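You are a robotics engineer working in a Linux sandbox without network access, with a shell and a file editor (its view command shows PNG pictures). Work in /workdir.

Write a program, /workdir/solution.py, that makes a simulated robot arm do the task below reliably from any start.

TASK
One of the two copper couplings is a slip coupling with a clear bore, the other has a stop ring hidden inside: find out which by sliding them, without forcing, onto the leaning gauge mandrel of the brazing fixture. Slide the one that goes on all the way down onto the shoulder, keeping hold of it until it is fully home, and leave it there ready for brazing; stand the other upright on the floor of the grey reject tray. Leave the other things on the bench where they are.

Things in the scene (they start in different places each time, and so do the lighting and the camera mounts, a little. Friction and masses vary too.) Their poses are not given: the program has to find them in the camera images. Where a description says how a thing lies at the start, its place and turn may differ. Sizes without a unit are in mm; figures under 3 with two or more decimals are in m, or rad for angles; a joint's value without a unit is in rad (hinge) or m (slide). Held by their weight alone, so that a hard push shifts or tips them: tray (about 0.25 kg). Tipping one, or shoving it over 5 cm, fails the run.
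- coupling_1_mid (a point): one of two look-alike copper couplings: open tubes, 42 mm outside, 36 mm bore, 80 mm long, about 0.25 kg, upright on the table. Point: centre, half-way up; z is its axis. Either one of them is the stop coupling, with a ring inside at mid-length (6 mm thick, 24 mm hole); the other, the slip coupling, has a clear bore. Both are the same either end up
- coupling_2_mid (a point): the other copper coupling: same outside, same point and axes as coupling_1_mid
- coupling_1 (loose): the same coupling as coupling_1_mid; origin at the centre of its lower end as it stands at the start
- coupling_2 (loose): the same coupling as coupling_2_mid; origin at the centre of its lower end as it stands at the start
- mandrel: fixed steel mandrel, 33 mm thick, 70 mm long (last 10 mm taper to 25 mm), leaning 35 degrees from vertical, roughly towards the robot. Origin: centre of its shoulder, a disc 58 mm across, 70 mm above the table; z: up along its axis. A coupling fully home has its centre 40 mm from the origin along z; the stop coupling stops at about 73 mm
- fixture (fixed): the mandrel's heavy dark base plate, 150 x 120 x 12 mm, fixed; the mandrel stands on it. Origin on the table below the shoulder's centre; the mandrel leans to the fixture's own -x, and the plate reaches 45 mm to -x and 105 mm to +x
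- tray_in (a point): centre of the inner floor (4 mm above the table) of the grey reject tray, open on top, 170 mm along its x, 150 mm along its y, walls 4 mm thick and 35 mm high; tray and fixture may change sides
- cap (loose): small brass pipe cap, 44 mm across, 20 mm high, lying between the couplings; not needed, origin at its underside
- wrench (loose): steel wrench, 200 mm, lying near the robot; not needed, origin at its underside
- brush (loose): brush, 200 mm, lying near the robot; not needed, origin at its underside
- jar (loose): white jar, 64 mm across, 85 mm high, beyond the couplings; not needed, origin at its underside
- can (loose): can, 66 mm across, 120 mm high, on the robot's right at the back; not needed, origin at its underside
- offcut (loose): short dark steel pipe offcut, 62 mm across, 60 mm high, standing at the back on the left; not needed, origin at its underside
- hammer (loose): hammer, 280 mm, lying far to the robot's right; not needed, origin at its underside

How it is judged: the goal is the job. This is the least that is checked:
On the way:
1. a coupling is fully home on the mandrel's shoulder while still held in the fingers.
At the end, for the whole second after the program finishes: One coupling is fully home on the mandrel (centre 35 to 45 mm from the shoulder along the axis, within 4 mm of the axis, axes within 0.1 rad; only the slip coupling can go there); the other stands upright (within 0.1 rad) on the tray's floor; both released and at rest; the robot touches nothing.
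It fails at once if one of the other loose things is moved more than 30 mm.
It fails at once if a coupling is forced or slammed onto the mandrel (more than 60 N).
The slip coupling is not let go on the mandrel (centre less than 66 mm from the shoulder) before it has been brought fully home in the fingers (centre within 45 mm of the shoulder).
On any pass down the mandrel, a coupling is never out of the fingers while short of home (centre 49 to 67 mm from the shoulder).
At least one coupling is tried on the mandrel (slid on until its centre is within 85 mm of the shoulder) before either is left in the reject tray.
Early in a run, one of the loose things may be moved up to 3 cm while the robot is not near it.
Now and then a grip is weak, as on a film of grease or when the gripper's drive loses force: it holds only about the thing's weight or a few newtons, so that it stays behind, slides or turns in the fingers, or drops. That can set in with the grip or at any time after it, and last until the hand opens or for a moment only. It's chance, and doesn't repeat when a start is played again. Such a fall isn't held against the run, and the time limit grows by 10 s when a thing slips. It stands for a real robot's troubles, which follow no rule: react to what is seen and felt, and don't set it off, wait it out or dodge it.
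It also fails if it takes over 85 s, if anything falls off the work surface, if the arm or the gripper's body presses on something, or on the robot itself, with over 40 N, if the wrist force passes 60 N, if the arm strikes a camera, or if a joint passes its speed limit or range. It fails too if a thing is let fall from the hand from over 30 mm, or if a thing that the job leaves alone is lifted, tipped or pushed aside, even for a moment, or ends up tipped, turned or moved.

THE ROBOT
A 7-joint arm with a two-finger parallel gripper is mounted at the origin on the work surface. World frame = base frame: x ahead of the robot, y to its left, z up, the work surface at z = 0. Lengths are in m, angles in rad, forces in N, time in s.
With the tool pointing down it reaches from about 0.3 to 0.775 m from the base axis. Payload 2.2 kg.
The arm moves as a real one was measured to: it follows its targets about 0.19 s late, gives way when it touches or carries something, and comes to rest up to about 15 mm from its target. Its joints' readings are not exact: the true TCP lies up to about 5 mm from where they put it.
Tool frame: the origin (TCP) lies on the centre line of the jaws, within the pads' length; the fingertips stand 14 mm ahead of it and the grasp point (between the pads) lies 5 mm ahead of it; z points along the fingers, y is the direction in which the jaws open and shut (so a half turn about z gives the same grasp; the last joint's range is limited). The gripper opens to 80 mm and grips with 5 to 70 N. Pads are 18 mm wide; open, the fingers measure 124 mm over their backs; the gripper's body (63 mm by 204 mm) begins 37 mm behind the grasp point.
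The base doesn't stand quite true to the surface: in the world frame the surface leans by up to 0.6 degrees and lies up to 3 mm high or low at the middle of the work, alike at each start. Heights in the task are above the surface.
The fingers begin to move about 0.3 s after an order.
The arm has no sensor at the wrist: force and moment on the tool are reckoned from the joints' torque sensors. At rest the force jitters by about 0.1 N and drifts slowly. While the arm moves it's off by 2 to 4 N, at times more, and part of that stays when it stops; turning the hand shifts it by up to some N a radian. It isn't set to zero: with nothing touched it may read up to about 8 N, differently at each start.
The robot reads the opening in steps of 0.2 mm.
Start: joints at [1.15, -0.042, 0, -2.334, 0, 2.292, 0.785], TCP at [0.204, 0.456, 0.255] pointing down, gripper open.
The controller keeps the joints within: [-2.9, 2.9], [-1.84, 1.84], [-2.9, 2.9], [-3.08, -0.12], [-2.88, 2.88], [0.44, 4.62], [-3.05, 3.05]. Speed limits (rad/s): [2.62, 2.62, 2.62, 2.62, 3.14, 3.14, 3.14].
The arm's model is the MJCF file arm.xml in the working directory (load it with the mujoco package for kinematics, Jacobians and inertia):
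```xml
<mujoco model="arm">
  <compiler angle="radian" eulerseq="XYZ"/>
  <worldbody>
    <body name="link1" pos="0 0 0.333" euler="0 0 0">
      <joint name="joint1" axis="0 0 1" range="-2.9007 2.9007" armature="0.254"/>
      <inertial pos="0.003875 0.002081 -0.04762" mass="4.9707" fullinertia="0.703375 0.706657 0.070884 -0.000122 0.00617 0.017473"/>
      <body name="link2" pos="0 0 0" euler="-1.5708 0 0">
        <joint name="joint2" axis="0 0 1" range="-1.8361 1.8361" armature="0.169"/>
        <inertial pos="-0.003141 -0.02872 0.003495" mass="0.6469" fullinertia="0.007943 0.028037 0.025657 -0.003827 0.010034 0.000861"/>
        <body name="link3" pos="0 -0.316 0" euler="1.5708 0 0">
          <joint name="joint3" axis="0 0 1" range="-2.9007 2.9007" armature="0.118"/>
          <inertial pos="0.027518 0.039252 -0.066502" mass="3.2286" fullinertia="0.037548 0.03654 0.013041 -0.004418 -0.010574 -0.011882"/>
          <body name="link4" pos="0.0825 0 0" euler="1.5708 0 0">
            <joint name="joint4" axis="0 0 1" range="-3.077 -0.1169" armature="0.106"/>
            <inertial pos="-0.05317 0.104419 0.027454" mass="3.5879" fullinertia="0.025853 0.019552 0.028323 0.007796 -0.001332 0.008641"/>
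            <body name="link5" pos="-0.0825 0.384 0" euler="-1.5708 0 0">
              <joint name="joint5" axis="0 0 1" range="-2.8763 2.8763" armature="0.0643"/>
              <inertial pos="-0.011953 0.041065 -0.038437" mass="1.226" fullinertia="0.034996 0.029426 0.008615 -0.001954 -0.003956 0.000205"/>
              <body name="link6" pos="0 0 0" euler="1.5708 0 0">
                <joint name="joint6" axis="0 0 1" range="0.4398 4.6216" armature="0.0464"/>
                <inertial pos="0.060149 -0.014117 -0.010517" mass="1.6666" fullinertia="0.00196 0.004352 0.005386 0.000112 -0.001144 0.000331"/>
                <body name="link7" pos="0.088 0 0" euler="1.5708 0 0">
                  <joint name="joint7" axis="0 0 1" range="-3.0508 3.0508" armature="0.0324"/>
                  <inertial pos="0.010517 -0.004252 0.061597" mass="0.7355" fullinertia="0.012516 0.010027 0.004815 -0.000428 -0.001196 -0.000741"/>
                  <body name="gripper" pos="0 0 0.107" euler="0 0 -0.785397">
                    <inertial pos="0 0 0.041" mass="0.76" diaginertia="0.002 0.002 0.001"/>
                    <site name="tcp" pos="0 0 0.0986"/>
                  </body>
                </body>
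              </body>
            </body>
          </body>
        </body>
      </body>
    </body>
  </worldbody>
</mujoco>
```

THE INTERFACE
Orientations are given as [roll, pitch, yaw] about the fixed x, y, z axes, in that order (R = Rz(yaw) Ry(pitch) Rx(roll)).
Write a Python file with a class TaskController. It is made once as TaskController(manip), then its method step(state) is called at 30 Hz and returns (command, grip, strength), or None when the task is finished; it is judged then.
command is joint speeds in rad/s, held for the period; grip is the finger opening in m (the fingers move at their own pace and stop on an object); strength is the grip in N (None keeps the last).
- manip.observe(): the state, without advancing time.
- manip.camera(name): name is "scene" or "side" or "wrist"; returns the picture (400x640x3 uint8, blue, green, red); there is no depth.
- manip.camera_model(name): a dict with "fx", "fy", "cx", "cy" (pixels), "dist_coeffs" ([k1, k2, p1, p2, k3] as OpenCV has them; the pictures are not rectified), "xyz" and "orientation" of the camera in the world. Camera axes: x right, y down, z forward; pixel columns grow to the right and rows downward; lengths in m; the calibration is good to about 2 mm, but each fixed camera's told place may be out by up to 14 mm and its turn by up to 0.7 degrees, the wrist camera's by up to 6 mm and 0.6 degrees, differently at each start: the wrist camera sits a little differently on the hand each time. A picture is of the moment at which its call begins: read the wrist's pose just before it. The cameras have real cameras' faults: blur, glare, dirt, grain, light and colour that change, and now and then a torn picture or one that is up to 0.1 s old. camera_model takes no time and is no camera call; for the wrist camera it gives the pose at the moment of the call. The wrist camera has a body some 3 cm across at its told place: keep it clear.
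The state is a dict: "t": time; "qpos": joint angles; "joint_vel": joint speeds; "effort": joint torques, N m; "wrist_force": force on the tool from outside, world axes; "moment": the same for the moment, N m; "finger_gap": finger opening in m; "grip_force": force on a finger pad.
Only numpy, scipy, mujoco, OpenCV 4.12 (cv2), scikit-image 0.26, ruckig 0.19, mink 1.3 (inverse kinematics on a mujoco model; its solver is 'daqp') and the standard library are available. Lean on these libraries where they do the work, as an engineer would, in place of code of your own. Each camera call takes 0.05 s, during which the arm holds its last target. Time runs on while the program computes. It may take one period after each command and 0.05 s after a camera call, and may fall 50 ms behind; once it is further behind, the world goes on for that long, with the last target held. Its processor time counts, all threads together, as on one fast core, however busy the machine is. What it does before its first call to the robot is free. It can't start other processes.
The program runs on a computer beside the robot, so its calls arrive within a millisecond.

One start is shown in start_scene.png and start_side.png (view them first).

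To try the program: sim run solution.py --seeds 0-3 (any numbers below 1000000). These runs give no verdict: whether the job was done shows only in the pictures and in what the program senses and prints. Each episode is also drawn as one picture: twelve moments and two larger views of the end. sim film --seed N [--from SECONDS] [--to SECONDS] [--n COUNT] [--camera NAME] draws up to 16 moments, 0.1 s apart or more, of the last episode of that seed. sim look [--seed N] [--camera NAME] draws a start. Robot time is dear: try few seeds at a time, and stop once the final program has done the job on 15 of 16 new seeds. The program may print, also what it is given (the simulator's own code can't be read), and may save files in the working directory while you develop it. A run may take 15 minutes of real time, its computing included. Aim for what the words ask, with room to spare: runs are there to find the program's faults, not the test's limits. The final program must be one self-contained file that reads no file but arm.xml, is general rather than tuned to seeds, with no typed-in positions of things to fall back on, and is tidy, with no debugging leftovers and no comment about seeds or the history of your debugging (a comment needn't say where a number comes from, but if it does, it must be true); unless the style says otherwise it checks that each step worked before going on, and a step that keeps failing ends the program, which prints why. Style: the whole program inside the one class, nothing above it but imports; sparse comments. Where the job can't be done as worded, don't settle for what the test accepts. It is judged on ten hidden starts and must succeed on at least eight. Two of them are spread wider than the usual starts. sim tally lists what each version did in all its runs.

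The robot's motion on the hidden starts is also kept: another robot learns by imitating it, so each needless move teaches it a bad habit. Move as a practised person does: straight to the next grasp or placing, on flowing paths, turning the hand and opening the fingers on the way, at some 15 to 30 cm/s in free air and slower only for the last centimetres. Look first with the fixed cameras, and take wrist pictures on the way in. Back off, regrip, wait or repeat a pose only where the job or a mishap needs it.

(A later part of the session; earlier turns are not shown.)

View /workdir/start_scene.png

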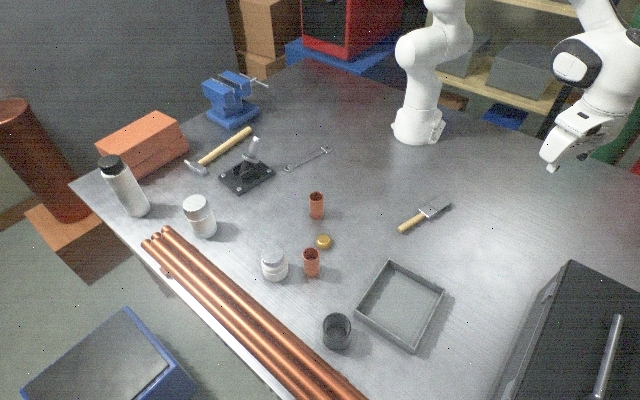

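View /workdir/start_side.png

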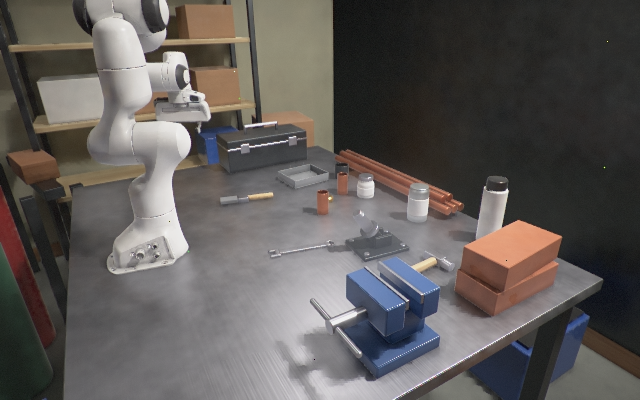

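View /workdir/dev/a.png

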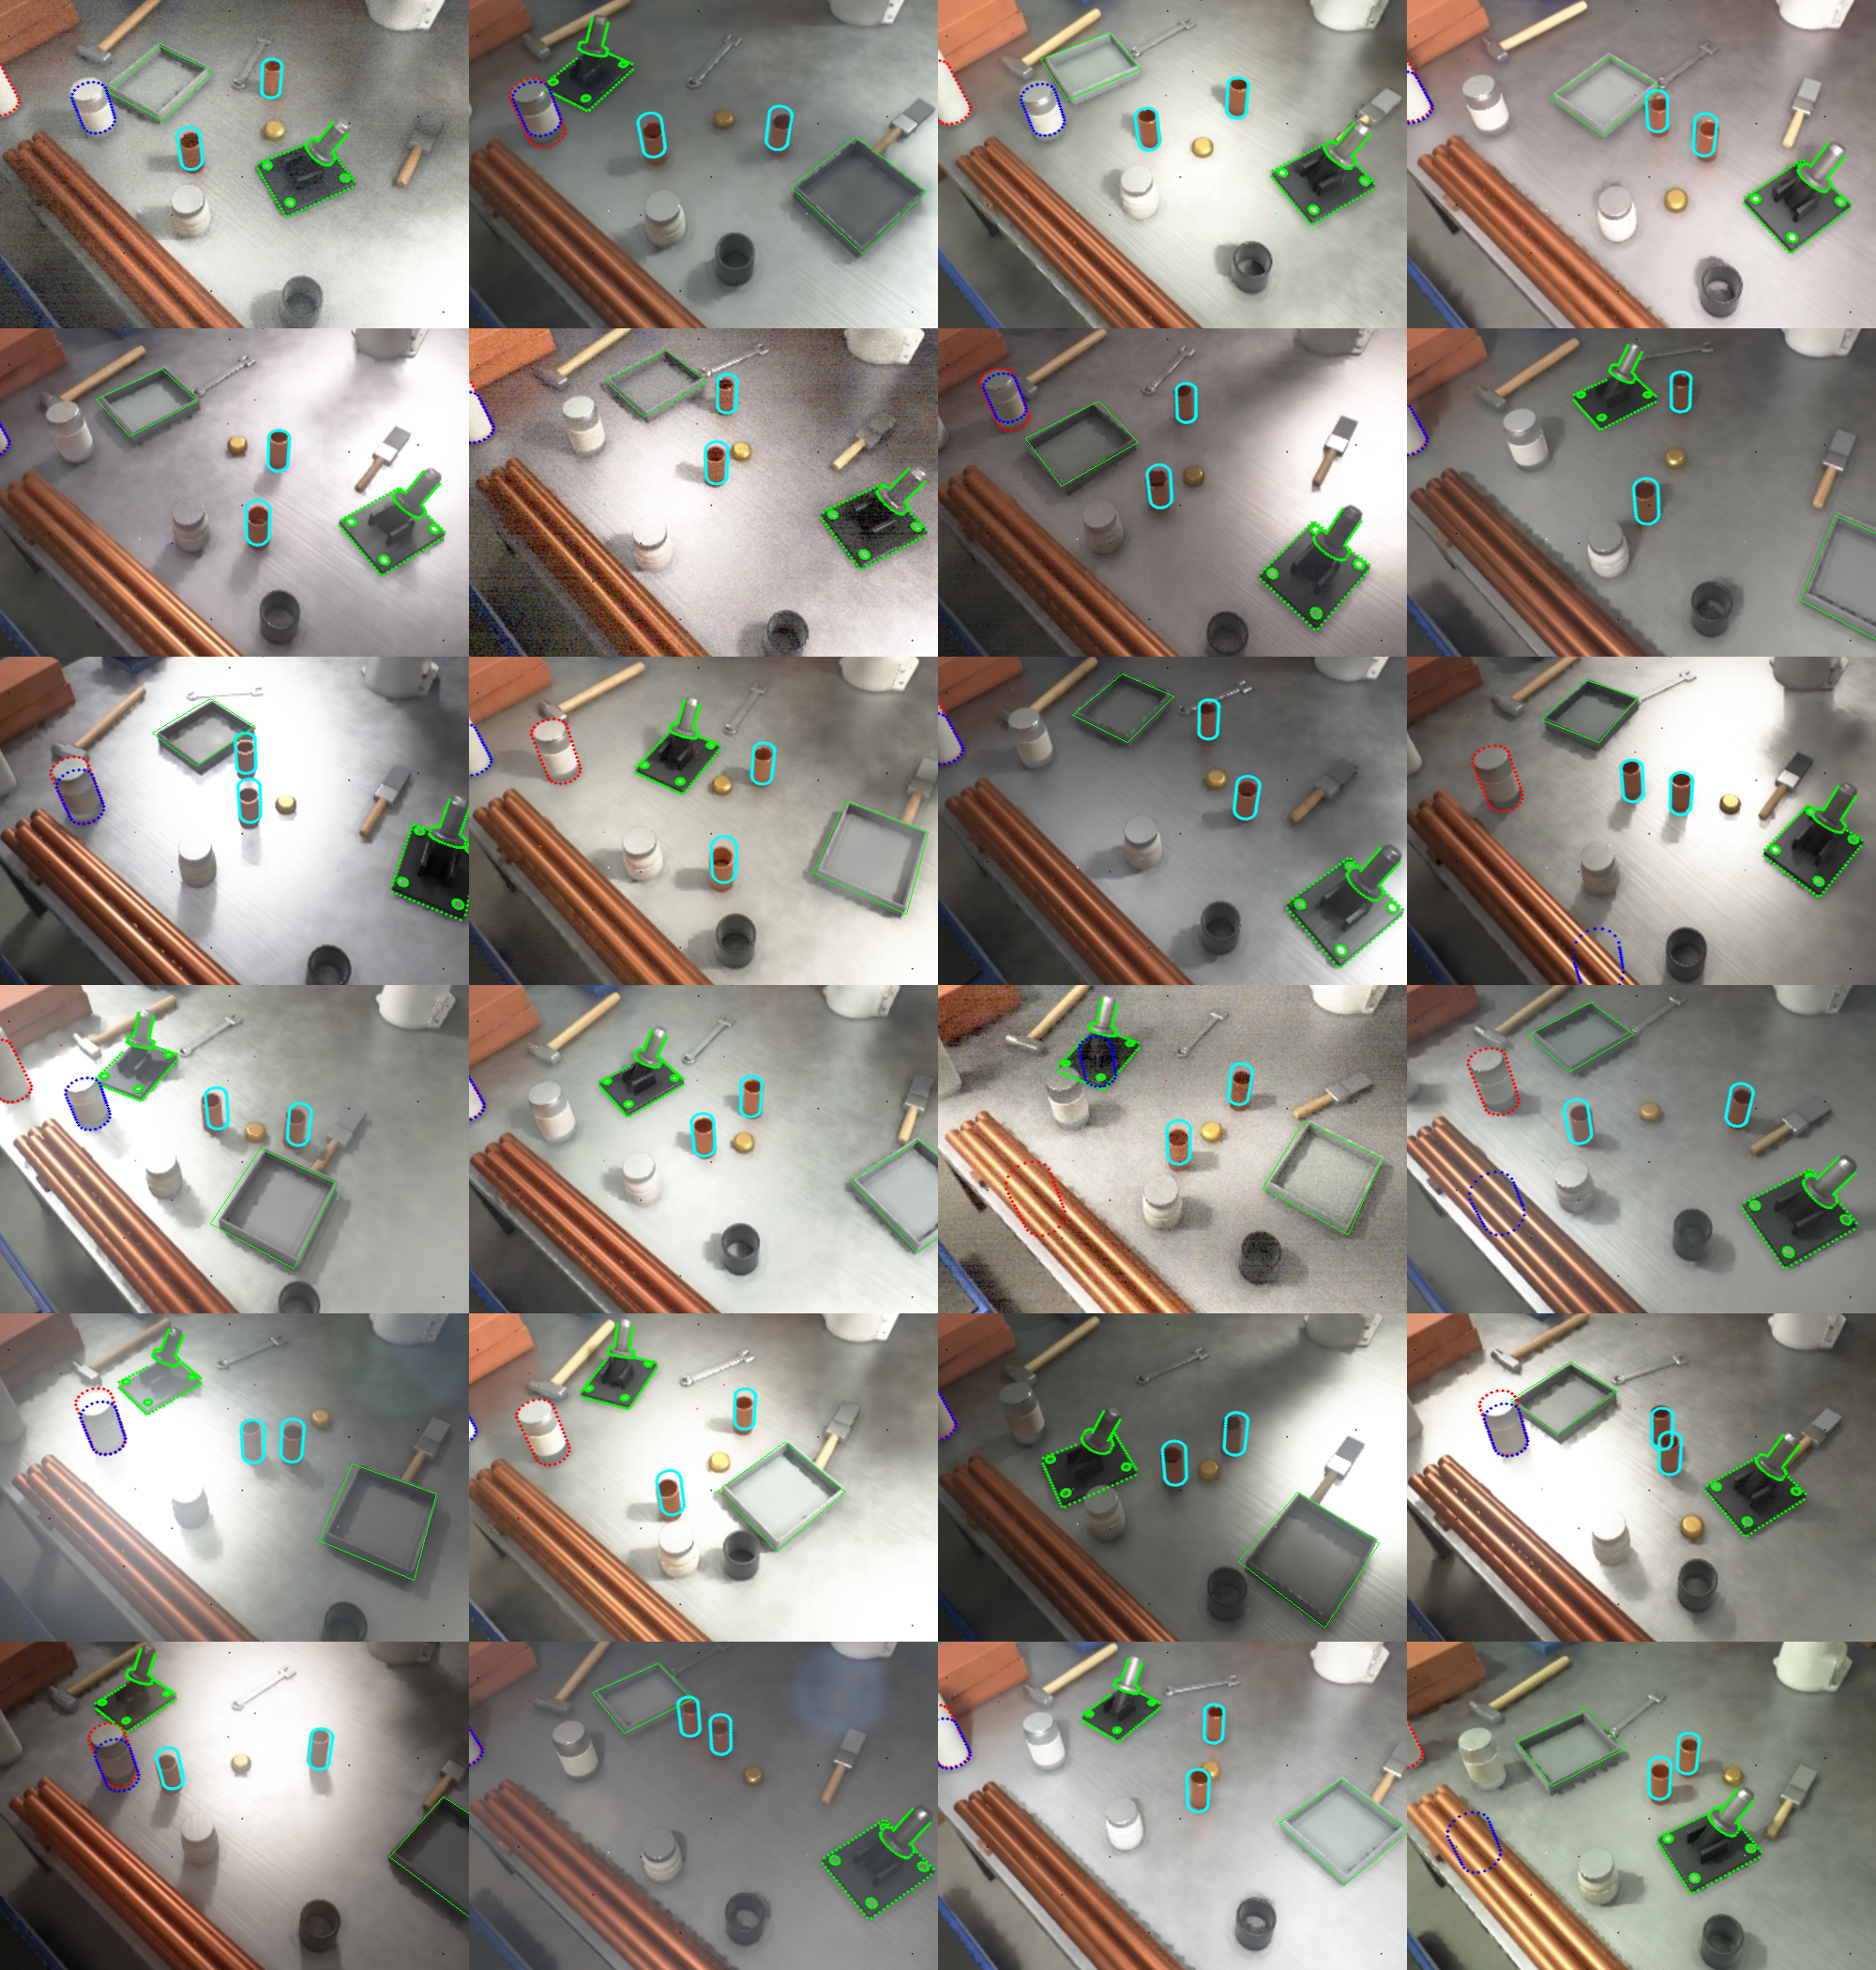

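```bash
cd /workdir/dev; cat > kin2.py <<'E'
exec(open('kin.py').read().split('for fx in')[0])
P=[]
for fx in [(.45,-.2,-.2),(.45,.2,.3),(.43,.29,0),(.42,.35,.3)]:
    c=K(None);c.fx=fx;c.cps=[(.65,.05),(.42,-.05)];c.sense(dict(t=0,qpos=np.array([1.15,-.042,0,-2.334,0,2.292,.785]),joint_vel=np.zeros(7)));c.start_servo();Q=[];E=[]
    for _ in c.run(): c.advance();Q.append(c.q_ref);E.append(c.posture)
    Q=np.array(Q+[Q[-1]]*300)[:660];E=np.array(E+[E[-1]]*300)[:660];P+=[(str(fx),Q),('post',E)]
plot(np.arange(660)/30,P,'dev/a.png',H=220)
E
OMP_NUM_THREADS=1 python kin2.py
```

View /workdir/dev/a.png

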